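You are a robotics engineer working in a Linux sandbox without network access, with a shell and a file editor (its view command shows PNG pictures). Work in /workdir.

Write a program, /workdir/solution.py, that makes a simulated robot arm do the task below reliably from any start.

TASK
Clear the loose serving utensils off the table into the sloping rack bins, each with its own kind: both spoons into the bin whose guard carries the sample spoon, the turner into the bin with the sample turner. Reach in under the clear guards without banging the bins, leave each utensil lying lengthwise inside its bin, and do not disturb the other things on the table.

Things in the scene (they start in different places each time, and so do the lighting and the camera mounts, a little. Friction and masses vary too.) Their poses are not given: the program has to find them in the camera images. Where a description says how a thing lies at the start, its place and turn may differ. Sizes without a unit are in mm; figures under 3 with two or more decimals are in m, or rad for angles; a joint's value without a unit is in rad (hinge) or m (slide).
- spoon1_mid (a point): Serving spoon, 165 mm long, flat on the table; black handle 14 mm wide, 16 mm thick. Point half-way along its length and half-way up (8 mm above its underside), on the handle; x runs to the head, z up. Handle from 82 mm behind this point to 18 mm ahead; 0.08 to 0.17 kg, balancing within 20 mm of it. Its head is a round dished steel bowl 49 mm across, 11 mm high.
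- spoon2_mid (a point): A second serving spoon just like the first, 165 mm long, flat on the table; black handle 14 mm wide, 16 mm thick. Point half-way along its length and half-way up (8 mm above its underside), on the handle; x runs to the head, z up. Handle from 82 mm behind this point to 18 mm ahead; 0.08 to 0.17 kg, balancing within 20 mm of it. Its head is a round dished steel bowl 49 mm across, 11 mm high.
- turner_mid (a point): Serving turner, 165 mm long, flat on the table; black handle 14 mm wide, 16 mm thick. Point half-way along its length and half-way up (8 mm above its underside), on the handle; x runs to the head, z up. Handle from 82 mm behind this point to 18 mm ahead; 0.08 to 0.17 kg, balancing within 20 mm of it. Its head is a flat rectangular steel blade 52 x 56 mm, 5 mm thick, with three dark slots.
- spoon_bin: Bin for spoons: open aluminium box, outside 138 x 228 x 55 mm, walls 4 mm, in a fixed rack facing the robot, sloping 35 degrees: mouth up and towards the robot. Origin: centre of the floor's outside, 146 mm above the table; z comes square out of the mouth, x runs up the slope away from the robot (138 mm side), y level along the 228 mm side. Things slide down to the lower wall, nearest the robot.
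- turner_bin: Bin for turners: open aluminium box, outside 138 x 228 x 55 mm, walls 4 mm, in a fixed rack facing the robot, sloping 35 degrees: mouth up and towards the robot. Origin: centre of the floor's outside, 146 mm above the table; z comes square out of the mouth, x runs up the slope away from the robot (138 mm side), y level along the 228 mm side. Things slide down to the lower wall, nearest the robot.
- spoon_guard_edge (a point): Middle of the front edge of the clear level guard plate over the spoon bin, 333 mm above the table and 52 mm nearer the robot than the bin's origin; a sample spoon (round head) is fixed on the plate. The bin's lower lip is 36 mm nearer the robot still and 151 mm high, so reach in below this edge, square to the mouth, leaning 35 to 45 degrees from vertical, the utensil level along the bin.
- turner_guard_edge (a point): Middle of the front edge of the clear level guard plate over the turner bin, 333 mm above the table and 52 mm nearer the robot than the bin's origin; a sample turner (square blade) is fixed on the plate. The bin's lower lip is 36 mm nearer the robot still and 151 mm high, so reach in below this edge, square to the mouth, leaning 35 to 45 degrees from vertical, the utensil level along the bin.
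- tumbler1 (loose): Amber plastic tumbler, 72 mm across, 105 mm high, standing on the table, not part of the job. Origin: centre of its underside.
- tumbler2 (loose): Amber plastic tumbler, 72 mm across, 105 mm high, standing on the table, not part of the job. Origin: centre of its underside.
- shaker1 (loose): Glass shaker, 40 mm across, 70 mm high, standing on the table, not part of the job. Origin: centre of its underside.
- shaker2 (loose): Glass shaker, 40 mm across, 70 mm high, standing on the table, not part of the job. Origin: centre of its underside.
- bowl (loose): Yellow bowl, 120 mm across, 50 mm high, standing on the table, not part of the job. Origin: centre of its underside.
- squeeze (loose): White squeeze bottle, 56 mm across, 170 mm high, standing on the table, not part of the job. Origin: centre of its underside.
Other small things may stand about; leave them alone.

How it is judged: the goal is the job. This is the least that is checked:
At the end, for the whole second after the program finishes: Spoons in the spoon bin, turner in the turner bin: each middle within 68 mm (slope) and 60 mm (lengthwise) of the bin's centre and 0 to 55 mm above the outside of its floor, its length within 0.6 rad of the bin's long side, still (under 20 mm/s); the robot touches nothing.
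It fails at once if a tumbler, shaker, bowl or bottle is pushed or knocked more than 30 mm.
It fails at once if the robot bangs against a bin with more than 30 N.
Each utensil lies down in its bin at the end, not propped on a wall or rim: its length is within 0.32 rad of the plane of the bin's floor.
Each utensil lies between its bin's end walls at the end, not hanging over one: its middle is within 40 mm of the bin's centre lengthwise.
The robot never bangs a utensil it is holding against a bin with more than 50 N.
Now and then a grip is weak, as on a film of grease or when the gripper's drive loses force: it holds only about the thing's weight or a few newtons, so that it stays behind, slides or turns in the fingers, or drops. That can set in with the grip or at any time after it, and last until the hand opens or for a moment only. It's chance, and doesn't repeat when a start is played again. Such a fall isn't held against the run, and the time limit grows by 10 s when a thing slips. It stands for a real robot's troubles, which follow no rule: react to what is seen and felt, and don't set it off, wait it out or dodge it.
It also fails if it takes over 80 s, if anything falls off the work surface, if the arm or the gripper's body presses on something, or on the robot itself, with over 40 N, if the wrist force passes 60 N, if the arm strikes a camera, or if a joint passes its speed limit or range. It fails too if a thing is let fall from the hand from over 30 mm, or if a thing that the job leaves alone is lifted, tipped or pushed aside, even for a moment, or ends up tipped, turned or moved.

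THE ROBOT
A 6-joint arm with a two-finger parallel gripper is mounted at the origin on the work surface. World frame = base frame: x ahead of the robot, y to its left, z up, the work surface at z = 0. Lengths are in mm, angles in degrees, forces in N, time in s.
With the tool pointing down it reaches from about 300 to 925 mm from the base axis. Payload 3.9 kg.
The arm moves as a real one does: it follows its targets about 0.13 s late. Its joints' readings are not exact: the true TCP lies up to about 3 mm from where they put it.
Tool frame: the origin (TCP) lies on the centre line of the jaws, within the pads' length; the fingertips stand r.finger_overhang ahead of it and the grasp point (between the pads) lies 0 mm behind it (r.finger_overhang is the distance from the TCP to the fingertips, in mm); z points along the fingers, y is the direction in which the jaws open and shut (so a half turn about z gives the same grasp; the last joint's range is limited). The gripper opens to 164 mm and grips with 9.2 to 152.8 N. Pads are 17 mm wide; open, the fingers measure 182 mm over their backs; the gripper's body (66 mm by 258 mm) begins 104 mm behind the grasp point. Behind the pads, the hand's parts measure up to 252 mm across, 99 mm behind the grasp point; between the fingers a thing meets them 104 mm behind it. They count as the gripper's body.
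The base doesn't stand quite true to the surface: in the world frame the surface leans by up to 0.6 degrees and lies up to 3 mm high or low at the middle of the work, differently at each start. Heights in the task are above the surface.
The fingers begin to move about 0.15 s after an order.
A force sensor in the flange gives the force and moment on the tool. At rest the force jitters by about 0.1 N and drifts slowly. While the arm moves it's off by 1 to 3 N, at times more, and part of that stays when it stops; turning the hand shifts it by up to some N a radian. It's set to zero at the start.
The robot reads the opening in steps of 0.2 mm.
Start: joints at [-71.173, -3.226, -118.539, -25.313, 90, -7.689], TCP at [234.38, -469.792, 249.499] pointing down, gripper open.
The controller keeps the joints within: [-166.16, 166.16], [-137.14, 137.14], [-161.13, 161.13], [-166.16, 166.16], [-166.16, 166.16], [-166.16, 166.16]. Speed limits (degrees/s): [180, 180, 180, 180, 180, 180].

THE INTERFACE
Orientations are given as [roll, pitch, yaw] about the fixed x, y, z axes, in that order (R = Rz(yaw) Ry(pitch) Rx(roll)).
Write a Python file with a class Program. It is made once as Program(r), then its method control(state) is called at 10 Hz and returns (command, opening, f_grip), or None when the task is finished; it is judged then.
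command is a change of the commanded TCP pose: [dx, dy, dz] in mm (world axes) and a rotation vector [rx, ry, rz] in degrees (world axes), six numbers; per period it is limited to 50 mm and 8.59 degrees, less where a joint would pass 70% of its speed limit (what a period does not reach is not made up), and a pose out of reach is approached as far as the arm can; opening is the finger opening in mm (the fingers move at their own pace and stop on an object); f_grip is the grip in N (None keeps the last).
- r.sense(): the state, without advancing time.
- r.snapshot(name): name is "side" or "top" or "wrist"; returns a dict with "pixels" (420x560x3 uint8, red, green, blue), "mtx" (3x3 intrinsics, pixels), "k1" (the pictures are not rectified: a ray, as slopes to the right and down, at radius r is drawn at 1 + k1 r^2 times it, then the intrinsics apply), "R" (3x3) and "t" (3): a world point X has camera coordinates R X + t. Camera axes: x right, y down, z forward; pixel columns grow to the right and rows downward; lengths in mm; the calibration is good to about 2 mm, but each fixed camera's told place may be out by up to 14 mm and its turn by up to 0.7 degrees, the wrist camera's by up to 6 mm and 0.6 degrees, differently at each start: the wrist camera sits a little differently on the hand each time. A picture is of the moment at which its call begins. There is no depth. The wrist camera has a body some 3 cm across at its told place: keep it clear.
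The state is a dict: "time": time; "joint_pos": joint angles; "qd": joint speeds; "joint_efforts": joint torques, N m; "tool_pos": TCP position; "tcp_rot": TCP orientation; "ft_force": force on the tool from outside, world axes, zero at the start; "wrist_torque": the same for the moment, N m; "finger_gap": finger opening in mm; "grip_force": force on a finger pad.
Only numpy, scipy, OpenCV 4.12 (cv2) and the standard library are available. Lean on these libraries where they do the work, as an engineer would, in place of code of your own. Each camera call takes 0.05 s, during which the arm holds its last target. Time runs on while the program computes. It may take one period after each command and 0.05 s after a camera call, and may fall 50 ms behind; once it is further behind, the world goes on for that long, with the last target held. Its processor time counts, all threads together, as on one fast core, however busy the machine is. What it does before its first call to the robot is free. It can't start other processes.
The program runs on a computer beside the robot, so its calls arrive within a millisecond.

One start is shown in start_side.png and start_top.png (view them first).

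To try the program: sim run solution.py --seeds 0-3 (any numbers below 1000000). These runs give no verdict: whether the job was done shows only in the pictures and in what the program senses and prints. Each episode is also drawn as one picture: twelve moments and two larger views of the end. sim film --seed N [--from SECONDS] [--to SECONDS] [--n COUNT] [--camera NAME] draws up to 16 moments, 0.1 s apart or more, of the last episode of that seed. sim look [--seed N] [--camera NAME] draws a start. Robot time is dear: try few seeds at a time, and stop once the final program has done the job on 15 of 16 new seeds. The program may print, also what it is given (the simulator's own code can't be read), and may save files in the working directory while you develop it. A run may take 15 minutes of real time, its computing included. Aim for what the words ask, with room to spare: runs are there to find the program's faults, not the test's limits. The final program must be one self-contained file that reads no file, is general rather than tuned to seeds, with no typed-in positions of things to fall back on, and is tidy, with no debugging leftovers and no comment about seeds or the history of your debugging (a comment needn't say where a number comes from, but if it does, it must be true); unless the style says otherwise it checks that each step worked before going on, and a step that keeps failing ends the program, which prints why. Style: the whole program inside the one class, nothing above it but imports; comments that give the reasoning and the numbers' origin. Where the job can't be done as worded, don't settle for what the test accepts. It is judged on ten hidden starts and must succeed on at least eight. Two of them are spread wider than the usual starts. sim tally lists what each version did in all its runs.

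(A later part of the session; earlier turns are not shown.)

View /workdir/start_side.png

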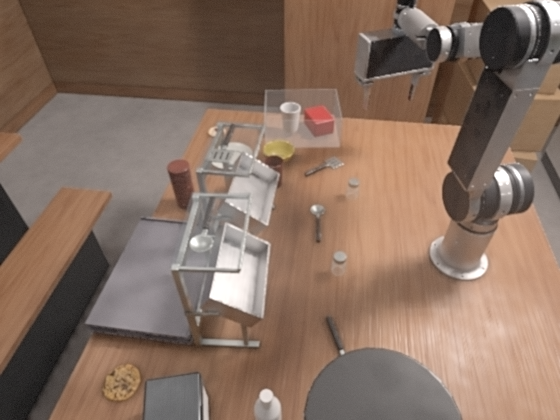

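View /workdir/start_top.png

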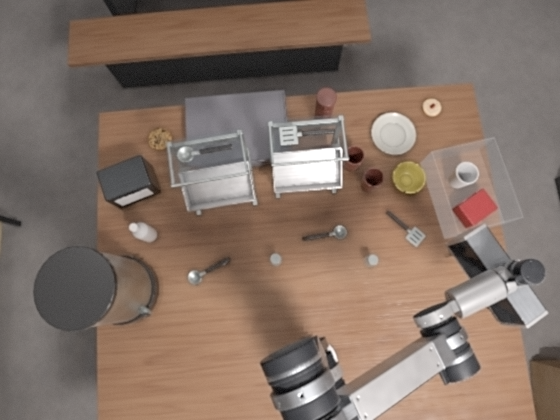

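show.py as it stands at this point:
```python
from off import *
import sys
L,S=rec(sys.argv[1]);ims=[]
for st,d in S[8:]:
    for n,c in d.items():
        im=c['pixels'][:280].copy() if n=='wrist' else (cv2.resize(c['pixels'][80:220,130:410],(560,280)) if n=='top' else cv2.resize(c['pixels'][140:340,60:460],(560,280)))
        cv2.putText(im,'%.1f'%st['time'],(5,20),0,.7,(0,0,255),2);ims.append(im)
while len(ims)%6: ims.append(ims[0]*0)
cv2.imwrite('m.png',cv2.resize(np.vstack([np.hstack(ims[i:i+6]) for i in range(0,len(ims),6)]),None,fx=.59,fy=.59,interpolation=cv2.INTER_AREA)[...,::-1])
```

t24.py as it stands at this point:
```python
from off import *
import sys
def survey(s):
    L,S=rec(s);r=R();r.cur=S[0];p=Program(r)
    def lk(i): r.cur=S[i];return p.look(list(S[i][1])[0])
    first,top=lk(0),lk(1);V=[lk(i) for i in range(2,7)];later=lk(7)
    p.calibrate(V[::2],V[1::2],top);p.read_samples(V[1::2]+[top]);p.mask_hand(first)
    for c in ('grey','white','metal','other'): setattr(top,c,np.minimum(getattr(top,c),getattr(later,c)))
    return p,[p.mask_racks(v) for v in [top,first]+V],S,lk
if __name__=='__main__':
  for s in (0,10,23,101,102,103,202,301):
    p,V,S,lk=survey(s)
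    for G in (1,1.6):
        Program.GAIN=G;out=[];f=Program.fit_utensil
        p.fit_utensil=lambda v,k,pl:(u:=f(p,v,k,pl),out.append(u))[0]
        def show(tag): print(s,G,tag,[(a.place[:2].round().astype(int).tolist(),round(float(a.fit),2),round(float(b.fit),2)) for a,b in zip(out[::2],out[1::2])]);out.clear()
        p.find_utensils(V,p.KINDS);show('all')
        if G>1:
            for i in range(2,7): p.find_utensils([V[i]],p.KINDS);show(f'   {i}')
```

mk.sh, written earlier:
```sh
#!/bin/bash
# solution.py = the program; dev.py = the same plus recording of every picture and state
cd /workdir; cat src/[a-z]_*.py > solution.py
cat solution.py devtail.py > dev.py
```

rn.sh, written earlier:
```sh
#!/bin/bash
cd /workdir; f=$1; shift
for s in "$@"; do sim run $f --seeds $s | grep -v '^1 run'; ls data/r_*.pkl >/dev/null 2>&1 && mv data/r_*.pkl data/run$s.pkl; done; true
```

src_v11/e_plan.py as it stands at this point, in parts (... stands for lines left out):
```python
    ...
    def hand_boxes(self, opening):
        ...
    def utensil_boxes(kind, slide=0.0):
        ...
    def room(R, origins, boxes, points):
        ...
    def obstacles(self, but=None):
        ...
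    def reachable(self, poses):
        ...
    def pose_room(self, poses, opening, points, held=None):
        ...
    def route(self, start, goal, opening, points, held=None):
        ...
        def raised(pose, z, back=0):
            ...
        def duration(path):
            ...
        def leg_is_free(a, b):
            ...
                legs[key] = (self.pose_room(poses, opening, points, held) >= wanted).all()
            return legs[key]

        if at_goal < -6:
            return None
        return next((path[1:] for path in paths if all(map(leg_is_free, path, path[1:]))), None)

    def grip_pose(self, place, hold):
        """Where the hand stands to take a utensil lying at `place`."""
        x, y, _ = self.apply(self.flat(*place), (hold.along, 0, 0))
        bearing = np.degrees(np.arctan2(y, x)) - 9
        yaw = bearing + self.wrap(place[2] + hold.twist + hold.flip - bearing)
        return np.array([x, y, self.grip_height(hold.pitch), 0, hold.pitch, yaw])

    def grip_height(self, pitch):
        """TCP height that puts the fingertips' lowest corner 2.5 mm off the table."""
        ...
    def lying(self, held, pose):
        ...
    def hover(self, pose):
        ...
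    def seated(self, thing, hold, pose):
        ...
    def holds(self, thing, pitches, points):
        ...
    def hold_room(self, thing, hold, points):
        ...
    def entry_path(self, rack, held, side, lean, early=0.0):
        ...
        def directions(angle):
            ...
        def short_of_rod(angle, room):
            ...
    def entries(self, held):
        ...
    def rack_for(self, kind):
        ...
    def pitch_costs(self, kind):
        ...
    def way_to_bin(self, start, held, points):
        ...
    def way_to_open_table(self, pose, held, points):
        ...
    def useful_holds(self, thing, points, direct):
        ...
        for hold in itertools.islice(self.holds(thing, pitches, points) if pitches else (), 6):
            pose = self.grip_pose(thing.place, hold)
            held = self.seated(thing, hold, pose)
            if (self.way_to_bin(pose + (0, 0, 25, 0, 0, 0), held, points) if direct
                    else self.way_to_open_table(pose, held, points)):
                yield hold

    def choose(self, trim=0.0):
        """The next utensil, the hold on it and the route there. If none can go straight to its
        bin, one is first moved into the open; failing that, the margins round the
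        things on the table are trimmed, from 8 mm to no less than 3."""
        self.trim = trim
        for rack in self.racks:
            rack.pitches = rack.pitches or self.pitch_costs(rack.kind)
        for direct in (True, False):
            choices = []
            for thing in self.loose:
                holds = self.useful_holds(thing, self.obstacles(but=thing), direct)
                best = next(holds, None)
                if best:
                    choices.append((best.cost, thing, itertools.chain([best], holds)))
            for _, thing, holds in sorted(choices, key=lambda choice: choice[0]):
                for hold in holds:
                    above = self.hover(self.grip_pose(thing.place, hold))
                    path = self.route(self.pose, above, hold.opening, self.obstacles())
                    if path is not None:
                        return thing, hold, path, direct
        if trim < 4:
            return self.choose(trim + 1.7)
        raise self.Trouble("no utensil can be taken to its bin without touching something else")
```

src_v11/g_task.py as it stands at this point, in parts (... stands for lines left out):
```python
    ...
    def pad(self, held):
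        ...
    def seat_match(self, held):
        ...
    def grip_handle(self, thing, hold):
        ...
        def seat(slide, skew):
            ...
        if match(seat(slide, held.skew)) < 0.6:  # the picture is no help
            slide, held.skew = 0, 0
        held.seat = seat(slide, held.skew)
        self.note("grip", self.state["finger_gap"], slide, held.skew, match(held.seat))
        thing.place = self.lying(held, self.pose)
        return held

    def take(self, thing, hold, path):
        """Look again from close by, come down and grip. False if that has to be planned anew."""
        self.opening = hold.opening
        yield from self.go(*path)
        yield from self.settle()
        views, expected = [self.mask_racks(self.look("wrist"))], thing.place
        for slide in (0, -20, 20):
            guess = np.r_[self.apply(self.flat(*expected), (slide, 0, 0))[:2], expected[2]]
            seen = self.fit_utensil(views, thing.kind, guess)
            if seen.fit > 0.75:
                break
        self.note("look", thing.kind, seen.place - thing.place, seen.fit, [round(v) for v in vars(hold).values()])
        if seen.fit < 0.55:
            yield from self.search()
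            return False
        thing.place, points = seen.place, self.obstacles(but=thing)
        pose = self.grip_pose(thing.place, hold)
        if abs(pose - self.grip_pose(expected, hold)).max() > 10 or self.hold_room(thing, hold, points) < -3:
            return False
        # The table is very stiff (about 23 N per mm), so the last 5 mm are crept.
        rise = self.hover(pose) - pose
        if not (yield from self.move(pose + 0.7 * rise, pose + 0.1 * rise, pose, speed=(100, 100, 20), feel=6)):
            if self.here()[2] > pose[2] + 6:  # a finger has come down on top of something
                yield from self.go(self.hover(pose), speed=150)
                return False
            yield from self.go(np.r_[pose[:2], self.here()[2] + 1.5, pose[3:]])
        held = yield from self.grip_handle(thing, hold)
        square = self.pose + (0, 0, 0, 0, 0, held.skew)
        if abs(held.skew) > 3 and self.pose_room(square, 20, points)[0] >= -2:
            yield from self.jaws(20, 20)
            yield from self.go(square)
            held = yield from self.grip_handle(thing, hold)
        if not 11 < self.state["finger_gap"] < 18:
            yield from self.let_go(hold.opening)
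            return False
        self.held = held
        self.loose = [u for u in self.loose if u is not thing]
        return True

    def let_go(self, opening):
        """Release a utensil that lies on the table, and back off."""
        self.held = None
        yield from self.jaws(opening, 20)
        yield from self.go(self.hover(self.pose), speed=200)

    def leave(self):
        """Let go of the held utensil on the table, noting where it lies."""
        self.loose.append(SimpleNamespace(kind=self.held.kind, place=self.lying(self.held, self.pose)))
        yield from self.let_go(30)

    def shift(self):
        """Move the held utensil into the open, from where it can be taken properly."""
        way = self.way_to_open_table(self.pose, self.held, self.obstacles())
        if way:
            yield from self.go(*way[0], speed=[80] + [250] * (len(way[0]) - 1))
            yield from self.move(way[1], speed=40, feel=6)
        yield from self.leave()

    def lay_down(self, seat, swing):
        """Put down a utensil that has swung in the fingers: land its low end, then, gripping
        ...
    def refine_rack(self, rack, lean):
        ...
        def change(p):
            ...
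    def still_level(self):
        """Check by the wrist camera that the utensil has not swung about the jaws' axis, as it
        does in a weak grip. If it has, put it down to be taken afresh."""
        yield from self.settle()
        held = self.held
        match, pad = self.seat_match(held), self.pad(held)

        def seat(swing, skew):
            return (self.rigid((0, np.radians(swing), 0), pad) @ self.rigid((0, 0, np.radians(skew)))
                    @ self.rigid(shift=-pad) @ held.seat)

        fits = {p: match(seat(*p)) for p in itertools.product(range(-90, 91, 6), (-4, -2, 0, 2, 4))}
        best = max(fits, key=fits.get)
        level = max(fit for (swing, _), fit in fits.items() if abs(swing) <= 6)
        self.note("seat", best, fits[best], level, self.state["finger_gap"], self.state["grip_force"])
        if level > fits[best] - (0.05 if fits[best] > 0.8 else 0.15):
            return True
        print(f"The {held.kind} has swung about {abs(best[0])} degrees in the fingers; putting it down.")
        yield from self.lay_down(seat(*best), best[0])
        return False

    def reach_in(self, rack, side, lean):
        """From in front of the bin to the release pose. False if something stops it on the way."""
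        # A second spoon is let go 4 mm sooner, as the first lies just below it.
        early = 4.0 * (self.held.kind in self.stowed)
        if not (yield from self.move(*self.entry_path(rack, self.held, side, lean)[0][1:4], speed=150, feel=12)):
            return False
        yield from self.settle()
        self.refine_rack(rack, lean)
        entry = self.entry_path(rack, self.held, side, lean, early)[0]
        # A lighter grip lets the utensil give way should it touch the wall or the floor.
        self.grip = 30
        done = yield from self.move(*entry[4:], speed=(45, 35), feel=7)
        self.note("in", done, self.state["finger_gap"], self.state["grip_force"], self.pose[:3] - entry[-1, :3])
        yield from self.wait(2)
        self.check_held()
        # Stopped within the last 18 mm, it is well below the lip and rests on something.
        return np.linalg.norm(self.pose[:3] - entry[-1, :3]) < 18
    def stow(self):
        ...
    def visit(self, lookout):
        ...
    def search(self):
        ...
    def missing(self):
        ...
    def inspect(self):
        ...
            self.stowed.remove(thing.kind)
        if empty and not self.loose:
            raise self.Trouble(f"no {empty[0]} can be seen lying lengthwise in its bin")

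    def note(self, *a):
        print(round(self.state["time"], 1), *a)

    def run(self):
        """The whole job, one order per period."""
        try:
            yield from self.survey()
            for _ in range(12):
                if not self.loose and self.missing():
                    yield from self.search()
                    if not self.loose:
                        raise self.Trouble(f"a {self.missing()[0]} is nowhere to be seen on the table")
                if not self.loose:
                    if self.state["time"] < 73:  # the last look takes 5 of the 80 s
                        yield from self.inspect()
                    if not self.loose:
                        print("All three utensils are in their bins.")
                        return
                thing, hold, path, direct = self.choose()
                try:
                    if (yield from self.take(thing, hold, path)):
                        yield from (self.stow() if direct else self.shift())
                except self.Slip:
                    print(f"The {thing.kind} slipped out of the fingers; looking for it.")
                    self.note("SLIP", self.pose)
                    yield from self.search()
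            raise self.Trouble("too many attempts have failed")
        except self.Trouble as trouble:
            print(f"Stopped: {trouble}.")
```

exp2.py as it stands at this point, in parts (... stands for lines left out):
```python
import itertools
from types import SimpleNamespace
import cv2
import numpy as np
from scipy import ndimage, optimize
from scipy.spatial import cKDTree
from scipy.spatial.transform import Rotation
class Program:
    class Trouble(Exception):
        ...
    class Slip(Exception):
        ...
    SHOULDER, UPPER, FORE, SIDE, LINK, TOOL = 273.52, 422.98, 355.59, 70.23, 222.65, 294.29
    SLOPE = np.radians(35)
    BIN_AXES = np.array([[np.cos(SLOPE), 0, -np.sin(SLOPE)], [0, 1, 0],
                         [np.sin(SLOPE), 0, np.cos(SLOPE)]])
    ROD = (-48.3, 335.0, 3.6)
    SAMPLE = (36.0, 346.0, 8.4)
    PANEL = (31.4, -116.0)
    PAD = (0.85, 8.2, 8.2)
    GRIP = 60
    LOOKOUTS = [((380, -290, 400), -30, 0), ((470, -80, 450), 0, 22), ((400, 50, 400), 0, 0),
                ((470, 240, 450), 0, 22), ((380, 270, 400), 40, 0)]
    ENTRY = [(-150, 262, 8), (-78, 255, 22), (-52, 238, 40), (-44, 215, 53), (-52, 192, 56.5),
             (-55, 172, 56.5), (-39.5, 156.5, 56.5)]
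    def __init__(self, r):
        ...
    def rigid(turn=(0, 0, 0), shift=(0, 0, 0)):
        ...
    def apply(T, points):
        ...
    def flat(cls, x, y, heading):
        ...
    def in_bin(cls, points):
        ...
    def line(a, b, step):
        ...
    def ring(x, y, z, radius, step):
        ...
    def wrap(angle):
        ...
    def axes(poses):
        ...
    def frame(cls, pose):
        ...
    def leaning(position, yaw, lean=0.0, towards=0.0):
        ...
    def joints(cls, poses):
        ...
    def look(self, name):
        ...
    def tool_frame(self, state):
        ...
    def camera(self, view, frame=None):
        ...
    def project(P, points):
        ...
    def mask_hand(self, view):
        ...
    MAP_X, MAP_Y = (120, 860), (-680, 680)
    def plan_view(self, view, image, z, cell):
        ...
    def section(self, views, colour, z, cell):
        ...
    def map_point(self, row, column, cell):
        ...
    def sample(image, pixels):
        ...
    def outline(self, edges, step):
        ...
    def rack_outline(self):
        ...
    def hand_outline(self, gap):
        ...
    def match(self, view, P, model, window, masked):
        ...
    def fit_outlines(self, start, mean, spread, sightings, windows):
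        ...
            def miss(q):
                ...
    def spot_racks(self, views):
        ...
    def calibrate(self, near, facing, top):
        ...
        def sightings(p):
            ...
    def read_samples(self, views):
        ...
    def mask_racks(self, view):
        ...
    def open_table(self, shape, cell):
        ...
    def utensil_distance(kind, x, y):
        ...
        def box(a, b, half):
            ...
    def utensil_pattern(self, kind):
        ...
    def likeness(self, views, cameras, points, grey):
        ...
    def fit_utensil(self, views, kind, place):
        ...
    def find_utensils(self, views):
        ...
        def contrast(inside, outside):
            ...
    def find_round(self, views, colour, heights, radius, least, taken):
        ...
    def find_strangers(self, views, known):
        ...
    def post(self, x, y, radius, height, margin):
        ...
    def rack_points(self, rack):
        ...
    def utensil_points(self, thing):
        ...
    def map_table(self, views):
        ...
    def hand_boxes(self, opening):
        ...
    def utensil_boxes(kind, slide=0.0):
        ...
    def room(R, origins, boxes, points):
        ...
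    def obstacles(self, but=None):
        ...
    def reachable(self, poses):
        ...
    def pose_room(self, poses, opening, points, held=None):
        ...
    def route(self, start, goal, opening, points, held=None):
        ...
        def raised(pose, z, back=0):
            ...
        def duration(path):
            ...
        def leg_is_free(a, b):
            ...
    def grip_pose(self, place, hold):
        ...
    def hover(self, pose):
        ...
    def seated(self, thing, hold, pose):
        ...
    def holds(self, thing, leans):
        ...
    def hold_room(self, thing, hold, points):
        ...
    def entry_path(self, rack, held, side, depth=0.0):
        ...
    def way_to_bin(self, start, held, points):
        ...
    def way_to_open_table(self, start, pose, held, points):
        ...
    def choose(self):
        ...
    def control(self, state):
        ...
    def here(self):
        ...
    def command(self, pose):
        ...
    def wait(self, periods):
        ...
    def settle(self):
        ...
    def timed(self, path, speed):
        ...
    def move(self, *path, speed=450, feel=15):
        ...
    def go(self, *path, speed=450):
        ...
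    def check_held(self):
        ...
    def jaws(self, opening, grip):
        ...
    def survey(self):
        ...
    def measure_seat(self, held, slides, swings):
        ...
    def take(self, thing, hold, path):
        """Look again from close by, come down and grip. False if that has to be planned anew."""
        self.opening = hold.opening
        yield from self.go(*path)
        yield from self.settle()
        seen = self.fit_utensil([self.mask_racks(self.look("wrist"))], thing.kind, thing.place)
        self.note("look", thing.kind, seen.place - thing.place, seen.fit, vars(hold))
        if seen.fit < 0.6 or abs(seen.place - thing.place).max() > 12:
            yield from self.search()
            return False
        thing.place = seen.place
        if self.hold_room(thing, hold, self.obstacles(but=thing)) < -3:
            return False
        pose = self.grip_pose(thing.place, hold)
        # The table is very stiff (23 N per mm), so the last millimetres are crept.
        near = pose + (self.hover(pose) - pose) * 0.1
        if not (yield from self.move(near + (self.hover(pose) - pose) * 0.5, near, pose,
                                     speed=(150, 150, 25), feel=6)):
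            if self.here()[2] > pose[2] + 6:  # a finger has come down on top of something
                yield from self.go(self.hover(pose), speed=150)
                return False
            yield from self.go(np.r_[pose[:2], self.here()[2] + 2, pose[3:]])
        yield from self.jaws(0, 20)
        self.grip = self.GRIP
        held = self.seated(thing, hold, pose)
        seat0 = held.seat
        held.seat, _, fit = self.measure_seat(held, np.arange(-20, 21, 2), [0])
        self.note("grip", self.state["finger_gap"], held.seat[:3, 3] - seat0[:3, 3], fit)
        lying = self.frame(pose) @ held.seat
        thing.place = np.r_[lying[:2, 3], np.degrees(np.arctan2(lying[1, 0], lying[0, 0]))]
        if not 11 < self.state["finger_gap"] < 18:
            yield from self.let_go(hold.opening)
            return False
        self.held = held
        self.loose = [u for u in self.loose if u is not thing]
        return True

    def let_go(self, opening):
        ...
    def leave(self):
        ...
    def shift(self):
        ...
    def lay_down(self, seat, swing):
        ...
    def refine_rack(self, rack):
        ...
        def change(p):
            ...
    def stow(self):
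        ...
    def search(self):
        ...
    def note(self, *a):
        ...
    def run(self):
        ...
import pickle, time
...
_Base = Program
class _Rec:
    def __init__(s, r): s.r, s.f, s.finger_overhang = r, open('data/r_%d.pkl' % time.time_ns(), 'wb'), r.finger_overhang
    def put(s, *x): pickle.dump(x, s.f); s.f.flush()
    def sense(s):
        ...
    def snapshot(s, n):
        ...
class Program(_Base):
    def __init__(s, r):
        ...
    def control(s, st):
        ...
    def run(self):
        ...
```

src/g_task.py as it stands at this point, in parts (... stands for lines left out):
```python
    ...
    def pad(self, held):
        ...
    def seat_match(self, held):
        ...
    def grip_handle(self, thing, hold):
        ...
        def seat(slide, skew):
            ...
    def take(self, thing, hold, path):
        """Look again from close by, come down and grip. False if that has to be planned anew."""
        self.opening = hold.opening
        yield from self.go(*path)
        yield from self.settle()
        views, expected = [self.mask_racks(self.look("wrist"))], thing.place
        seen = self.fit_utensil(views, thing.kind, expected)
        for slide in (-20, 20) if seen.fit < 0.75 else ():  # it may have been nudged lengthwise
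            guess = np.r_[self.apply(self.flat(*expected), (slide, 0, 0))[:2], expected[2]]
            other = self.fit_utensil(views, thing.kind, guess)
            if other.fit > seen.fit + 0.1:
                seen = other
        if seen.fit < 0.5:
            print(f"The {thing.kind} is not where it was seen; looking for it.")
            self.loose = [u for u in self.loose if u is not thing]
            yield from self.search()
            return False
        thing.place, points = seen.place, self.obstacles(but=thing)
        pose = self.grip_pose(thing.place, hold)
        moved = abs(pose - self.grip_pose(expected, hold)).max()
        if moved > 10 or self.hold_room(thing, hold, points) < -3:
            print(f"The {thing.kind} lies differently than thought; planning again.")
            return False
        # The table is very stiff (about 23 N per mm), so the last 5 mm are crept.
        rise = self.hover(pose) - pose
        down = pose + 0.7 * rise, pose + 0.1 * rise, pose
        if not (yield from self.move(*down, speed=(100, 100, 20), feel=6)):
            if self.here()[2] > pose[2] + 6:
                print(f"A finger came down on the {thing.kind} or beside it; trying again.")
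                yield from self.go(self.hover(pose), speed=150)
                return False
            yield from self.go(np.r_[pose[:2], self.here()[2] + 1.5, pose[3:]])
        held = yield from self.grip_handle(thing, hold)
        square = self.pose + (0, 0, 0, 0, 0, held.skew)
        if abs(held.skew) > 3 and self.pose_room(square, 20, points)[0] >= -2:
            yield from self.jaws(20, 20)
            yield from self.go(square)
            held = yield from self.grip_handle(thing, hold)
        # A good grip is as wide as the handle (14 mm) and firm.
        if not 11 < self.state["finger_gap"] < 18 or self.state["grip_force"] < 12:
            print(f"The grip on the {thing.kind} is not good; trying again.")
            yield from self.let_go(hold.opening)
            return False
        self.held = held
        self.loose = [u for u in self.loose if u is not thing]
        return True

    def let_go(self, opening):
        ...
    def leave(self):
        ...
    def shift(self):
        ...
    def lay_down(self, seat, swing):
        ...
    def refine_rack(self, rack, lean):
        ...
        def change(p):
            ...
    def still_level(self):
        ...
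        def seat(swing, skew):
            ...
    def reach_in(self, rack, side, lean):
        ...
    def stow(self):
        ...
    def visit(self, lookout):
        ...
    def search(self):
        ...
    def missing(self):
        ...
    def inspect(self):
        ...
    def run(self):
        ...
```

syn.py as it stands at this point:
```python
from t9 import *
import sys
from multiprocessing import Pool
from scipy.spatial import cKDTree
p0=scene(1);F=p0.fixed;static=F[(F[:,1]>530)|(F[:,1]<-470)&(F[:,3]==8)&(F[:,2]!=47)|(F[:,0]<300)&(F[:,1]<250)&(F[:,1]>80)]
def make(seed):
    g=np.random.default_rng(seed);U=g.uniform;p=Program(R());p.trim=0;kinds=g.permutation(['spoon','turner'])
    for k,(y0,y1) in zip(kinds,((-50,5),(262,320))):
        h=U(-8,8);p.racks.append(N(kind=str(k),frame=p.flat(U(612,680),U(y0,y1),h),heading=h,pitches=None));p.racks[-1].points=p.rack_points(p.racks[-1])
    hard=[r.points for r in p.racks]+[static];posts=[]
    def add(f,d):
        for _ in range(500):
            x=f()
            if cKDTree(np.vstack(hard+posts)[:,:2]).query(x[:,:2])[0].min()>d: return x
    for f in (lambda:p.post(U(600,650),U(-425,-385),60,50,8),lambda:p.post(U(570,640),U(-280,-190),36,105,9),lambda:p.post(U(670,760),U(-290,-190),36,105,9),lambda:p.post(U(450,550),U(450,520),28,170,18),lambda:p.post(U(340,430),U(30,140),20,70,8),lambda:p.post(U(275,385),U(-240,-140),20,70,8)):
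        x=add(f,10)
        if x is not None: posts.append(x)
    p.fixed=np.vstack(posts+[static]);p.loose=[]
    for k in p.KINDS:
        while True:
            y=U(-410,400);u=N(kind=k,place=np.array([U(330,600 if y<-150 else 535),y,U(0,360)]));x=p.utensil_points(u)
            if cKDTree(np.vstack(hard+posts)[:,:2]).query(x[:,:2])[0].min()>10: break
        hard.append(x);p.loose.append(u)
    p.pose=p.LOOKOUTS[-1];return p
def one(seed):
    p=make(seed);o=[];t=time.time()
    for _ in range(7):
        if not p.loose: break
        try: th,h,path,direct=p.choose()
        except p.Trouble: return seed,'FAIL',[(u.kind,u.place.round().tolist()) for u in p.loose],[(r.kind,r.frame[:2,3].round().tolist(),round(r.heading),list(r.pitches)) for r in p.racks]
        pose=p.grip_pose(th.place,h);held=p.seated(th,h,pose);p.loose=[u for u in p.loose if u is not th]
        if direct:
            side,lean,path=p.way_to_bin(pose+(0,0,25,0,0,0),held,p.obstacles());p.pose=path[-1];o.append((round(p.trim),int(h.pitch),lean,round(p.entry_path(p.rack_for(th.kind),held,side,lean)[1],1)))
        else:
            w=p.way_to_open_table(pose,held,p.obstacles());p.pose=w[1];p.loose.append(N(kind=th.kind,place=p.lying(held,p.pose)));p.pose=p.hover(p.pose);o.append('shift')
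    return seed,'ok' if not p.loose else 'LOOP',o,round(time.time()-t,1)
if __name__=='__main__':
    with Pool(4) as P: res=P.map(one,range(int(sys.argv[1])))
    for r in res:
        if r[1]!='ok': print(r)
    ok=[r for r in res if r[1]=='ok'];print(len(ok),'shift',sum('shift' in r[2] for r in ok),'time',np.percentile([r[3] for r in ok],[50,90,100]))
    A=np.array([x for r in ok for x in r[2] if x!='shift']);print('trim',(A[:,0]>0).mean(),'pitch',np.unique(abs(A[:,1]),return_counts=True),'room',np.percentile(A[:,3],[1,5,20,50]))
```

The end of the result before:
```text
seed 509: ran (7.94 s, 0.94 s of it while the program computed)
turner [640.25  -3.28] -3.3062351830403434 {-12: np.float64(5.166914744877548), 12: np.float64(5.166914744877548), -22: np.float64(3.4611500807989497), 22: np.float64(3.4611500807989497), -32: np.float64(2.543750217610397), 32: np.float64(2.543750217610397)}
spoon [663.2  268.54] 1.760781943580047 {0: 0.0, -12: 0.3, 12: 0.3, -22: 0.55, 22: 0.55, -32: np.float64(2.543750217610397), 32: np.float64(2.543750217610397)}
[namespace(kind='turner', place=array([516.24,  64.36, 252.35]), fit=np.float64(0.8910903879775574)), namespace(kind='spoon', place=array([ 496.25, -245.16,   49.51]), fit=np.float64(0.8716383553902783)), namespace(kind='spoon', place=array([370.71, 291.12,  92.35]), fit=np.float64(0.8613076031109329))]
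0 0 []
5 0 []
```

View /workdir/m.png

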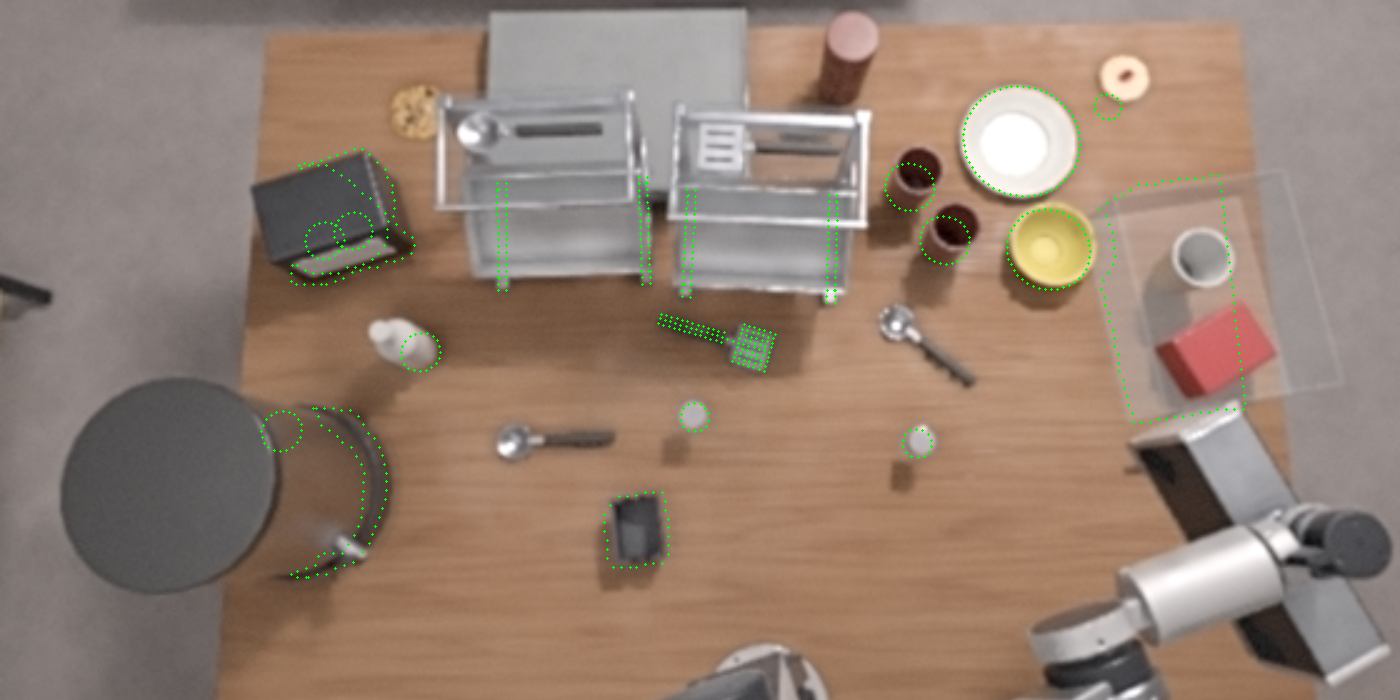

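```bash
cd /workdir && cp -r src src_v20 && python3 - <<'E'
def edit(f,*pairs):
    s=open(f).read()
    for a,b in pairs:
        assert s.count(a)==1,(f,a,s.count(a))
        s=s.replace(a,b)
    open(f,'w').write(s)
edit('src/e_plan.py',
('''    def grip_pose(self, place, hold):
        """Where the hand stands to take a utensil lying at `place`."""
        x, y, _ = self.apply(self.flat(*place), (hold.along, 0, 0))
''','''    def grip_pose(self, place, hold, aside=0):
        """Where the hand stands to take a utensil lying at `place`, or `aside` mm to its left."""
        x, y, _ = self.apply(self.flat(*place), (hold.along, aside, 0))
'''),
('''    def choose(self, trim=0.0):
        """The next utensil, the hold on it and the route there. If none can go straight to its
        bin, one is first moved into the open; failing that, the margins round the things on
        the table (8 mm or more) are trimmed in steps, by 5 mm at most."""
''','''    def rake_poses(self, place, hold):
        """Over the handle, down beside it, against it, at the stroke's end, and off again.
        The fingers meet the handle 18 mm from its axis (7 + 9, and 2 for their pitch)."""
        over, beside, against = (self.grip_pose(place, hold, -hold.side * mm) for mm in (0, 26, 18))
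        off = beside + hold.stroke
        return np.array([self.hover(over), self.hover(beside), beside, against,
                         against + hold.stroke, off, self.hover(off)])

    def rakes(self, thing, points):
        """Ways to push a utensil sideways to where it can be gripped. For this the hand's body
        stands along the handle, so it fits where a grip does not. The two open fingers push
        either side of the balance point, which keeps the utensil from turning."""
        lies = self.flat(*thing.place)
        for direct, far, slant, side in itertools.product(
                (True, False), (25, 45, 70, 100), (0, -0.3, 0.3), (-1, 1)):
            stroke = lies[:3, :3] @ (far * slant, far * side, 0)
            room = self.room(np.tile(lies[:3, :3], (6, 1, 1)), lies[:3, 3] + np.linspace(0 * stroke, stroke, 6),
                             self.utensil_boxes(thing.kind, 6), points)
            if room[-1] < 6 or room[1:].min() < min(room[0], 6):
                continue
            options = []
            for rear, flip, pitch in itertools.product((-45, -25, -70), (-90, 90), self.PITCHES):
                # Fingers are 8 mm thick; the front one stays on the handle, at 13 mm.
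                hold = SimpleNamespace(along=(rear + 13) / 2, opening=5 - rear, twist=0, flip=flip, pitch=pitch,
                                       side=side, stroke=np.r_[stroke, 0, 0, 0])
                poses = self.rake_poses(thing.place, hold)
                spare = self.pose_room(np.vstack([poses, (poses[1:] + poses[:-1]) / 2]), hold.opening, points).min()
                if spare >= 0:
                    options.append((abs(pitch) / 10 - min(spare, 10), hold))
            moved = SimpleNamespace(kind=thing.kind, place=thing.place + stroke)
            if options and any(self.useful_holds(moved, points, direct)):
                yield from (hold for _, hold in sorted(options, key=lambda option: option[0]))

    def choose(self, trim=0.0):
        """The next step, as a generator. If no utensil can go straight to its bin, one is first
        lifted or else raked into the open; failing that, the margins round the things on the
        table (8 mm or more) are trimmed in steps, by 5 mm at most."""
'''),
('''                        return thing, hold, path, direct
''','''                        return self.fetch(thing, hold, path, direct)
        for thing in self.loose:
            for hold in self.rakes(thing, self.obstacles(but=thing)):
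                above = self.rake_poses(thing.place, hold)[0]
                path = self.route(self.pose, above, hold.opening, self.obstacles())
                if path is not None:
                    return self.rake(thing, hold, path)
'''))
f='src/g_task.py'
edit(f,
('''    def take(self, thing, hold, path):
        """Look again from close by, come down and grip. False if that has to be planned anew."""
''','''    def approach(self, thing, hold, path):
        """Go to hover over a utensil and measure its place again from there, which takes out
        the arm's own errors. False if it is so far off that the step has to be planned anew."""
'''),
('''        thing.place, points = seen.place, self.obstacles(but=thing)
        pose = self.grip_pose(thing.place, hold)
        moved = abs(pose - self.grip_pose(expected, hold)).max()
        if moved > 10 or self.hold_room(thing, hold, points) < -3:
            print(f"The {thing.kind} lies differently than thought; planning again.")
            return False
        # The table is very stiff (about 23 N per mm), so the last 5 mm are crept.
''','''        thing.place = seen.place
        moved = abs(self.grip_pose(thing.place, hold) - self.grip_pose(expected, hold)).max()
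        if moved > 10 or self.hold_room(thing, hold, self.obstacles(but=thing)) < -3:
            print(f"The {thing.kind} lies differently than thought; planning again.")
            return False
        return True

    def come_down(self, pose):
        """Lower the fingers to the table. False, and up again, if one lands on something."""
        # The table is very stiff (about 23 N per mm), so the last 5 mm are crept.
'''),
('''                print(f"A finger came down on the {thing.kind} or beside it; trying again.")
''','''                print("A finger came down on something; trying again.")
'''),
('''        held = yield from self.grip_handle(thing, hold)
        square = self.pose + (0, 0, 0, 0, 0, held.skew)
        if abs(held.skew) > 3 and self.pose_room(square, 20, points)[0] >= -2:
''','''        return True

    def rake(self, thing, hold, path):
        """Push a utensil out of a tight spot; the next close look shows where it ended."""
        print(f"There is no room to grip the {thing.kind}; raking it clear.")
        if not (yield from self.approach(thing, hold, path)):
            return
        poses = self.rake_poses(thing.place, hold)
        if (yield from self.come_down(poses[2])):
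            poses[3:6, 2] = self.pose[2]
            yield from self.move(*poses[3:5], speed=50, feel=7)
            thing.place = thing.place + np.r_[self.pose[:2] - poses[3, :2], 0]
            off = self.pose + poses[5] - poses[4]
            yield from self.go(off, self.hover(off), speed=(60, 150))

    def take(self, thing, hold):
        """Come down on a utensil and grip it. False if that has not worked."""
        if not (yield from self.come_down(self.grip_pose(thing.place, hold))):
            return False
        held = yield from self.grip_handle(thing, hold)
        square = self.pose + (0, 0, 0, 0, 0, held.skew)
        if abs(held.skew) > 3 and self.pose_room(square, 20, self.obstacles(but=thing))[0] >= -2:
'''),
('''    def run(self):
''','''    def fetch(self, thing, hold, path, direct):
        """Take a utensil to its bin if `direct`, or else into the open."""
        try:
            if (yield from self.approach(thing, hold, path)) and (yield from self.take(thing, hold)):
                yield from (self.stow() if direct else self.shift())
        except self.Slip:
            print(f"The {thing.kind} slipped out of the fingers; looking for it.")
            yield from self.search()

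    def run(self):
'''),
('''                thing, hold, path, direct = self.choose()
                try:
                    if (yield from self.take(thing, hold, path)):
                        yield from (self.stow() if direct else self.shift())
                except self.Slip:
                    print(f"The {thing.kind} slipped out of the fingers; looking for it.")
                    yield from self.search()
''','''                yield from self.choose()
'''))
s=open('syn.py').read()
s=s.replace("def one(seed):\n    p=make(seed);","def one(seed):\n    p=make(seed) if seed>=0 else real();p.fetch=lambda *a:a;p.rake=lambda *a:(*a,None);")
s=s.replace("        pose=p.grip_pose(th.place,h);held","        if direct is None:\n            p.pose=p.rake_poses(th.place,h)[-1];th.place=th.place+h.stroke[:3];o.append('shift');print(seed,'rake',{k:np.round(v).tolist() for k,v in vars(h).items()},p.trim,round(time.time()-t,1));continue\n        pose=p.grip_pose(th.place,h);held")
s=s.replace("def one(","def real():\n    p=Program(R());p.fixed,p.loose,r,p.table=pickle.load(open('data/sc509.pkl','rb'));p.racks=[N(**x) for x in r];p.pose=p.LOOKOUTS[-1];return p\ndef one(")
s=s.replace("range(int(sys.argv[1]))","range(-1,int(sys.argv[1]))")
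open('syn.py','w').write(s)
E
export OMP_NUM_THREADS=1 OPENBLAS_NUM_THREADS=1; time python3 syn.py 200; python3 -c "
from syn import *
print(one(-1))"
```

```text
194 rake {'along': -16.0, 'opening': 50, 'twist': 0, 'flip': 90, 'pitch': 32, 'side': -1, 'stroke': [-23.0, -10.0, 0.0, 0.0, 0.0, 0.0]} 0.0 0.9
195 rake {'along': -6.0, 'opening': 30, 'twist': 0, 'flip': 90, 'pitch': 22, 'side': -1, 'stroke': [-24.0, -7.0, 0.0, 0.0, 0.0, 0.0]} 0.0 0.8
-1 rake {'along': -6.0, 'opening': 30, 'twist': 0, 'flip': 90, 'pitch': 32, 'side': -1, 'stroke': [-24.0, 8.0, 0.0, 0.0, 0.0, 0.0]} 0.0 0.9
11 rake {'along': -28.0, 'opening': 75, 'twist': 0, 'flip': 90, 'pitch': -12, 'side': -1, 'stroke': [-24.0, -8.0, 0.0, 0.0, 0.0, 0.0]} 0.0 0.6
77 rake {'along': -28.0, 'opening': 75, 'twist': 0, 'flip': -90, 'pitch': 32, 'side': 1, 'stroke': [-25.0, -3.0, 0.0, 0.0, 0.0, 0.0]} 5.1 6.3
84 rake {'along': -16.0, 'opening': 50, 'twist': 0, 'flip': -90, 'pitch': 32, 'side': 1, 'stroke': [-24.0, -8.0, 0.0, 0.0, 0.0, 0.0]} 0.0 0.8
15 rake {'along': -28.0, 'opening': 75, 'twist': 0, 'flip': -90, 'pitch': 0, 'side': -1, 'stroke': [22.0, -12.0, 0.0, 0.0, 0.0, 0.0]} 0.0 0.9
38 rake {'along': -6.0, 'opening': 30, 'twist': 0, 'flip': -90, 'pitch': 22, 'side': 1, 'stroke': [-25.0, -4.0, 0.0, 0.0, 0.0, 0.0]} 0.0 0.9
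47 rake {'along': -6.0, 'opening': 30, 'twist': 0, 'flip': -90, 'pitch': -22, 'side': 1, 'stroke': [43.0, -15.0, 0.0, 0.0, 0.0, 0.0]} 0.0 1.6
93 rake {'along': -28.0, 'opening': 75, 'twist': 0, 'flip': 90, 'pitch': 12, 'side': 1, 'stroke': [24.0, -6.0, 0.0, 0.0, 0.0, 0.0]} 0.0 0.9
127 rake {'along': -6.0, 'opening': 30, 'twist': 0, 'flip': 90, 'pitch': 32, 'side': -1, 'stroke': [-23.0, -9.0, 0.0, 0.0, 0.0, 0.0]} 0.0 0.7
176 rake {'along': -28.0, 'opening': 75, 'twist': 0, 'flip': -90, 'pitch': 0, 'side': -1, 'stroke': [25.0, 0.0, 0.0, 0.0, 0.0, 0.0]} 1.7 2.0
(10, 'FAIL', [('spoon', [384.0, 76.0, 54.0])], [('turner', [668.0, -42.0], -5, [0, -12, 12, -22, 22, -32, 32]), ('spoon', [621.0, 302.0], 0, [0, -12, 12, -22, 22])])
(49, 'FAIL', [('spoon', [508.0, 59.0, 245.0])], [('turner', [639.0, -16.0], 1, [-12, 12, -22, 22, -32, 32]), ('spoon', [613.0, 307.0], 2, [0, -12, 12, -22, 22])])
(146, 'FAIL', [('turner', [438.0, 79.0, 91.0])], [('spoon', [641.0, -31.0], -2, [-12, 12, -22, 22, -32, 32]), ('turner', [623.0, 269.0], 6, [0, -12, 12, -22, 22, -32, 32])])
198 shift 24 time [0.5 1.  8. ]
trim 0.008417508417508417 pitch (array([ 0., 12., 22., 32.]), array([172, 151, 213,  58])) room [ 4.4  7.6  9.3 10.2]
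-1 rake {'along': -6.0, 'opening': 30, 'twist': 0, 'flip': 90, 'pitch': 32, 'side': -1, 'stroke': [-24.0, 8.0, 0.0, 0.0, 0.0, 0.0]} 0.0 0.9
(-1, 'ok', [(0, 0, 58, np.float64(10.2)), (0, 0, 58, np.float64(10.2)), 'shift', (0, 32, 58, np.float64(7.6))], 1.0)

real	0m45.213s
user	2m44.065s
sys	0m0.192s
```

```bash
cd /workdir && ./mk.sh && cat > dg4.py <<'E'
from syn import *
import itertools
p=make(49)
for r in p.racks: r.pitches=p.pitch_costs(r.kind)
th=[u for u in p.loose if abs(u.place[0]-508)<2][0];p.loose=[th];pts=p.obstacles(but=th);lies=p.flat(*th.place)
for far,slant in ((25,0),(45,0),(70,0)):
    side=-1;stroke=lies[:3,:3]@(far*slant,far*side,0)
    print(stroke,p.room(np.tile(lies[:3,:3],(6,1,1)),lies[:3,3]+np.linspace(0*stroke,stroke,6),p.utensil_boxes(th.kind,6),pts),any(p.useful_holds(N(kind=th.kind,place=th.place+stroke),pts,True)))
for rear,pitch in itertools.product((-45,-25,-70),(22,32,42)):
    h=N(along=(rear+13)/2,opening=5-rear,twist=0,flip=90,pitch=pitch,side=side,stroke=np.r_[stroke,0,0,0]);print(rear,pitch,p.pose_room(p.rake_poses(th.place,h),h.opening,pts))
E
python3 dg4.py; ./rn.sh dev.py 509; python3 show.py 509
```

View /workdir/m.png

```text
[-22.65  10.59   0.  ] [20.   20.   20.   20.   20.   16.76] False
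[-40.76  19.06   0.  ] [20.   20.   20.   14.76  5.76 -3.24] False
[-63.41  29.65   0.  ] [20.   20.   13.76 -0.24 -8.   -8.  ] True
-45 22 [ 8.17 -6.38 -7.   -7.   15.08  8.11 20.  ]
-45 32 [ 12.78   0.24  -7.    -7.     9.44   6.17 -99.  ]
-45 42 [-99.     4.03 -99.   -99.   -99.   -99.   -99.  ]
-25 22 [  8.17  -3.15  -7.    -7.    15.63  12.46 -99.  ]
-25 32 [ 15.56   2.47  -7.    -7.     9.44   6.17 -99.  ]
-25 42 [-99. -99. -99. -99. -99. -99. -99.]
-70 22 [ 6.71 -6.38 -7.   -7.    9.62  3.03 20.  ]
-70 32 [  9.64  -3.7   -7.    -7.     9.44   6.17 -99.  ]
-70 42 [ 20.    -0.71 -99.   -99.   -99.   -99.   -99.  ]
seed 509: stopped at 40.59 s: the arm or the gripper's body pressed on something with over 40 N (gripper body/arm wrist3 on spoon_bin_c1) (40.59 s, 1.81 s of it while the program computed)
  peaks (forces smoothed over 0.04 s; joint_speed as a share of its limit): {'wrist_N': 41.45, 'joint_speed': 0.6}
  printed:
    There is no room to grip the turner; raking it clear.
seed 509 drawn, picture: /workdir/pics/film_53_509.png
```

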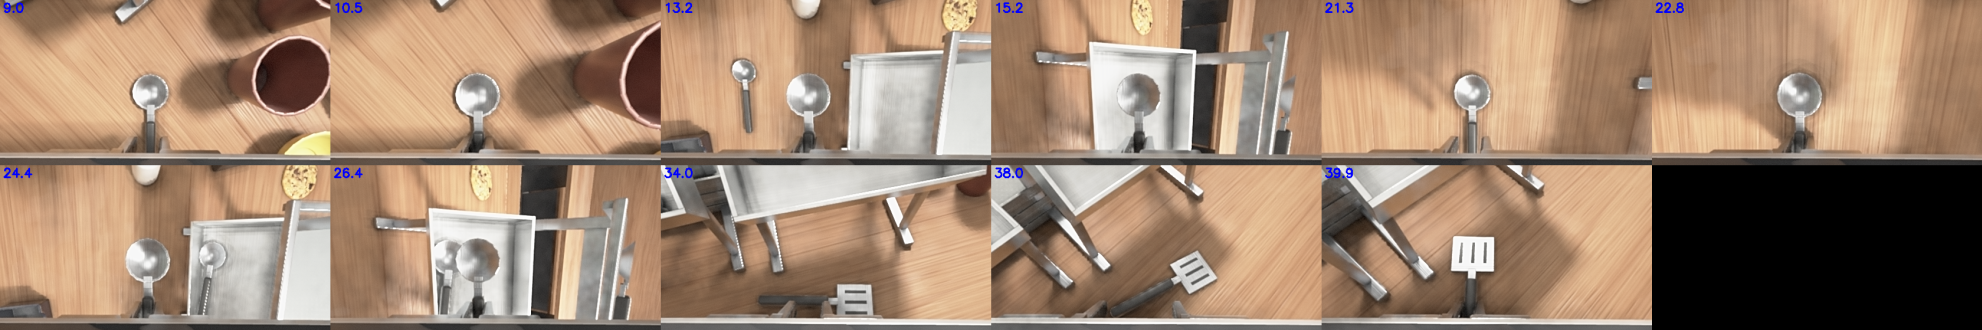

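```bash
cd /workdir && cat > t28.py <<'E'
from t24 import *
p,V,S,lk=survey(509);p.map_table(V);L,_=rec(509);p.loose=[]
for l in L:
    if l[0]['time']>33.5: print(round(l[0]['time'],1),l[1],round(l[2]),[p.pose_room(l[1],max(l[0]['finger_gap'],14),r.points).round(1) for r in p.racks],l[0]['ft_force'],l[0]['tool_pos'])
E
python3 t28.py
```

```text
33.5 [490.47  83.22  70.68  -0.18  31.27 -15.15] 30 [array([20.]), array([20.])] [2.36 1.7  2.8 ] [495.41 103.98 111.34]
33.6 [490.28  78.91  62.98   0.    32.   -17.65] 30 [array([20.]), array([20.])] [2.96 1.71 1.6 ] [494.62  93.73  92.98]
33.7 [490.28  78.91  62.98   0.    32.   -17.65] 30 [array([20.]), array([20.])] [ 1.1   1.92 -0.28] [492.61  85.46  77.55]
33.8 [490.28  78.91  62.98   0.    32.   -17.65] 30 [array([20.]), array([20.])] [1.16 2.22 0.28] [491.59  80.58  68.54]
33.9 [490.28  78.91  62.98   0.    32.   -17.65] 30 [array([20.]), array([20.])] [1.1  1.74 1.32] [491.27  79.03  66.04]
34.0 [493.21  78.09  61.76   0.    32.   -17.65] 30 [array([20.]), array([20.])] [1.25 2.33 1.5 ] [491.26  78.52  65.96]
34.2 [499.05  76.45  59.33   0.    32.   -17.63] 30 [array([20.]), array([20.])] [1.1  2.12 1.99] [491.68  78.39  66.01]
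34.3 [507.82  73.98  55.68   0.    32.   -17.61] 30 [array([20.]), array([20.])] [0.75 2.18 2.38] [494.06  77.68  64.87]
34.4 [516.38  71.56  51.77   0.    32.   -17.6 ] 30 [array([20.]), array([20.])] [0.32 2.54 2.38] [499.04  76.24  61.92]
34.5 [523.66  69.45  46.3    0.    32.   -17.58] 30 [array([20.]), array([20.])] [0.39 2.09 1.68] [506.57  73.97  58.22]
34.6 [529.68  67.63  39.28   0.    32.   -17.58] 30 [array([20.]), array([20.])] [0.82 2.12 2.05] [515.05  71.58  54.81]
34.7 [534.64  66.06  30.96   0.    32.   -17.58] 30 [array([20.]), array([20.])] [1.02 1.84 1.8 ] [522.57  69.36  49.85]
34.8 [538.53  64.82  24.42   0.    32.   -17.58] 30 [array([16.2]), array([20.])] [1.18 2.57 1.96] [528.78  67.45  43.04]
34.9 [541.11  64.01  20.1    0.    32.   -17.58] 30 [array([14.1]), array([20.])] [0.43 2.04 1.62] [533.65  65.82  34.73]
35.0 [542.36  63.61  18.     0.    32.   -17.58] 30 [array([13.5]), array([20.])] [1.31 2.02 1.86] [537.58  64.57  27.95]
35.1 [543.02  63.4   16.89   0.    32.   -17.58] 30 [array([13.3]), array([20.])] [1.15 2.21 1.29] [540.4   63.73  23.33]
35.2 [543.35  63.3   16.33   0.    32.   -17.58] 30 [array([13.2]), array([20.])] [1.27 2.35 1.54] [542.03  63.22  20.65]
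35.3 [541.85  63.77  16.33   0.    32.   -17.58] 30 [array([13.6]), array([20.])] [1.15 1.89 1.4 ] [542.96  62.99  19.32]
35.4 [538.86  64.72  16.33   0.    32.   -17.58] 30 [array([14.7]), array([20.])] [1.39 1.47 1.36] [543.19  62.88  18.62]
35.5 [534.36  66.15  16.33   0.    32.   -17.58] 30 [array([17.]), array([20.])] [2.19 1.41 1.88] [542.79  63.05  18.73]
35.6 [529.87  67.57  16.33   0.    32.   -17.58] 30 [array([19.9]), array([20.])] [1.91 1.27 1.31] [540.06  63.93  18.68]
35.7 [525.38  69.    16.33   0.    32.   -17.58] 30 [array([20.]), array([20.])] [1.81 1.94 1.82] [535.87  65.14  18.58]
35.8 [520.88  70.43  16.33   0.    32.   -17.58] 30 [array([20.]), array([20.])] [2.37 2.08 1.83] [531.27  66.67  18.51]
35.9 [516.39  71.86  16.33   0.    32.   -17.58] 30 [array([20.]), array([20.])] [1.78 2.01 1.56] [526.73  68.18  18.52]
36.0 [513.4   72.82  16.33   0.    32.   -17.58] 30 [array([20.]), array([20.])] [1.91 1.55 1.52] [522.16  69.65  18.56]
36.1 [511.9   73.29  16.33   0.    32.   -17.58] 30 [array([20.]), array([20.])] [2.4  1.48 1.67] [517.85  71.05  18.55]
36.2 [513.49  72.79  16.33   0.    32.   -17.58] 30 [array([20.]), array([20.])] [1.96 1.57 1.21] [514.63  72.04  18.56]
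36.3 [515.19  72.25  17.75   0.    32.   -17.58] 30 [array([20.]), array([20.])] [1.69 1.71 1.1 ] [513.07  72.6   18.59]
36.4 [514.78  72.38  22.69   0.    32.   -17.58] 30 [array([20.]), array([20.])] [2.02 2.37 0.7 ] [513.11  72.55  18.58]
36.5 [510.69  73.68  31.17   0.    32.   -17.58] 30 [array([20.]), array([20.])] [1.25 1.81 0.32] [514.06  72.16  19.8 ]
36.6 [504.37  75.68  41.77   0.    32.   -17.58] 30 [array([20.]), array([20.])] [1.98 1.64 0.13] [514.51  72.08  24.52]
36.7 [498.06  77.68  52.37   0.    32.   -17.58] 30 [array([20.]), array([20.])] [1.48 1.75 0.26] [511.52  72.97  32.28]
36.8 [493.85  79.01  59.44   0.    32.   -17.58] 30 [array([20.]), array([20.])] [0.96 2.3  1.08] [506.21  74.53  42.26]
36.9 [491.74  79.68  62.98   0.    32.   -17.58] 30 [array([20.]), array([20.])] [1.19 1.73 0.93] [500.53  76.33  52.32]
37.0 [491.14  83.26  62.98   0.    32.   -19.83] 77 [array([20.]), array([20.])] [1.27 1.72 1.58] [496.07  77.75  59.9 ]
37.1 [489.94  90.33  62.98   0.    32.   -24.28] 77 [array([20.]), array([20.])] [0.74 1.34 2.12] [493.42  79.    64.07]
37.2 [488.22 100.53  62.98   0.    32.   -30.69] 77 [array([20.]), array([20.])] [0.86 0.53 1.14] [491.43  81.96  64.71]
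37.3 [486.61 110.05  62.98   0.    32.   -36.68] 77 [array([20.]), array([20.])] [ 0.66 -0.12  2.6 ] [489.92  88.07  64.33]
37.4 [485.11 118.88  62.98   0.    32.   -42.23] 77 [array([20.]), array([20.])] [0.99 1.3  1.6 ] [488.39  97.01  63.78]
37.5 [484.15 124.58  62.98   0.    32.   -45.82] 77 [array([20.]), array([18.2])] [0.46 0.39 1.36] [486.86 106.62  63.69]
37.6 [483.68 127.38  62.98   0.    32.   -47.58] 77 [array([20.]), array([16.2])] [0.48 2.21 0.99] [485.38 115.4   63.99]
37.7 [483.68 127.38  62.98   0.    32.   -47.58] 77 [array([20.]), array([16.2])] [0.84 1.73 1.62] [484.26 121.73  64.73]
37.8 [483.68 127.38  62.98   0.    32.   -47.58] 77 [array([20.]), array([16.2])] [-0.09  1.6   1.47] [483.54 125.14  65.28]
37.9 [483.68 127.38  62.98   0.    32.   -47.58] 77 [array([20.]), array([16.2])] [-0.17  0.35  1.47] [483.39 126.11  65.51]
38.0 [485.34 126.09  60.46   0.    32.   -47.56] 77 [array([20.]), array([13.2])] [0.47 0.5  1.34] [483.59 126.28  65.48]
38.1 [488.59 123.51  55.39   0.    32.   -47.52] 77 [array([20.]), array([7.7])] [-0.41  1.15  1.89] [484.08 126.44  65.33]
38.2 [493.02 119.65  47.53   0.    32.   -47.49] 77 [array([20.]), array([0.2])] [-0.58  2.29  2.06] [485.77 125.62  63.62]
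38.3 [496.96 115.8   39.41   0.    32.   -47.47] 77 [array([20.]), array([-2.])] [-0.45  1.76  2.64] [488.82 123.29  59.07]
38.4 [500.49 111.95  31.06   0.    32.   -47.47] 77 [array([20.]), array([-2.])] [0.1  1.92 1.54] [492.64 119.88  51.99]
38.5 [503.27 108.92  24.48   0.    32.   -47.47] 77 [array([20.]), array([-2.])] [0.24 1.28 2.  ] [496.53 116.13  43.99]
38.6 [505.1  106.92  20.13   0.    32.   -47.47] 77 [array([20.]), array([-2.])] [0.1  2.17 1.09] [499.93 112.39  35.89]
38.7 [506.   105.94  18.     0.    32.   -47.47] 77 [array([20.]), array([-2.])] [0.7  0.46 1.31] [502.66 109.25  29.  ]
38.8 [506.47 105.43  16.89   0.    32.   -47.47] 77 [array([20.]), array([-2.])] [-0.24  1.29  0.88] [504.6  107.08  24.09]
38.9 [506.71 105.17  16.33   0.    32.   -47.47] 77 [array([20.]), array([-2.])] [0.15 1.34 1.36] [505.82 105.81  21.36]
39.0 [506.71 105.17  16.33   0.    32.   -47.47] 0 [array([20.]), array([-2.])] [-0.03  1.47  1.63] [506.53 105.15  19.94]
39.1 [506.71 105.17  16.33   0.    32.   -47.47] 0 [array([20.]), array([-2.])] [0.42 1.25 1.38] [506.86 104.86  19.26]
39.2 [506.71 105.17  16.33   0.    32.   -47.47] 0 [array([20.]), array([-2.])] [0.5  1.23 1.63] [506.96 104.75  19.03]
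39.3 [506.71 105.17  16.33   0.    32.   -47.47] 0 [array([20.]), array([-2.])] [-0.19  0.9   1.69] [506.95 104.71  18.95]
39.4 [506.71 105.17  16.33   0.    32.   -47.47] 0 [array([20.]), array([-2.])] [0.06 0.82 2.  ] [506.97 104.66  18.97]
39.5 [506.71 105.17  16.33   0.    32.   -47.47] 0 [array([20.]), array([-2.])] [0.07 0.96 2.13] [506.98 104.64  18.93]
39.6 [506.71 105.17  16.33   0.    32.   -47.47] 0 [array([20.]), array([-2.])] [-0.09  0.87  2.36] [507.   104.63  18.98]
39.7 [506.71 105.17  16.33   0.    32.   -47.47] 0 [array([20.]), array([-2.])] [-0.49  1.21  3.6 ] [507.27 104.75  19.21]
39.8 [506.71 105.17  16.33   0.    32.   -47.47] 0 [array([20.]), array([-2.])] [-0.37  1.29  3.5 ] [507.26 104.76  19.21]
39.9 [506.71 105.17  20.29   0.    32.   -47.47] 0 [array([20.]), array([-3.3])] [0.18 1.2  3.32] [507.28 104.74  19.21]
40.1 [506.71 105.17  28.2    0.    32.   -47.47] 0 [array([20.]), array([-3.7])] [-0.09  1.05  0.65] [507.28 104.84  19.41]
40.2 [506.71 105.17  48.32   0.    32.   -47.47] 0 [array([20.]), array([-7.])] [-0.01  0.59 -1.15] [507.33 105.06  22.28]
40.3 [506.71 105.17  77.67   0.    32.   -47.47] 0 [array([20.]), array([11.5])] [ 0.22  1.69 -2.01] [507.24 104.89  30.47]
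40.4 [506.71 105.17  48.32   0.    32.   -47.47] 0 [array([20.]), array([-7.])] [-35.6   -0.75 -23.14] [503.21 104.79  43.4 ]
40.5 [506.71 105.17  28.2    0.    32.   -47.47] 0 [array([20.]), array([-3.7])] [ 0.94  1.26 12.03] [508.04 104.88  65.93]
40.6 [506.71 105.17  20.29   0.    32.   -47.47] 0 [array([20.]), array([-3.3])] [0.2  1.51 2.19] [508.26 104.87  55.54]
```

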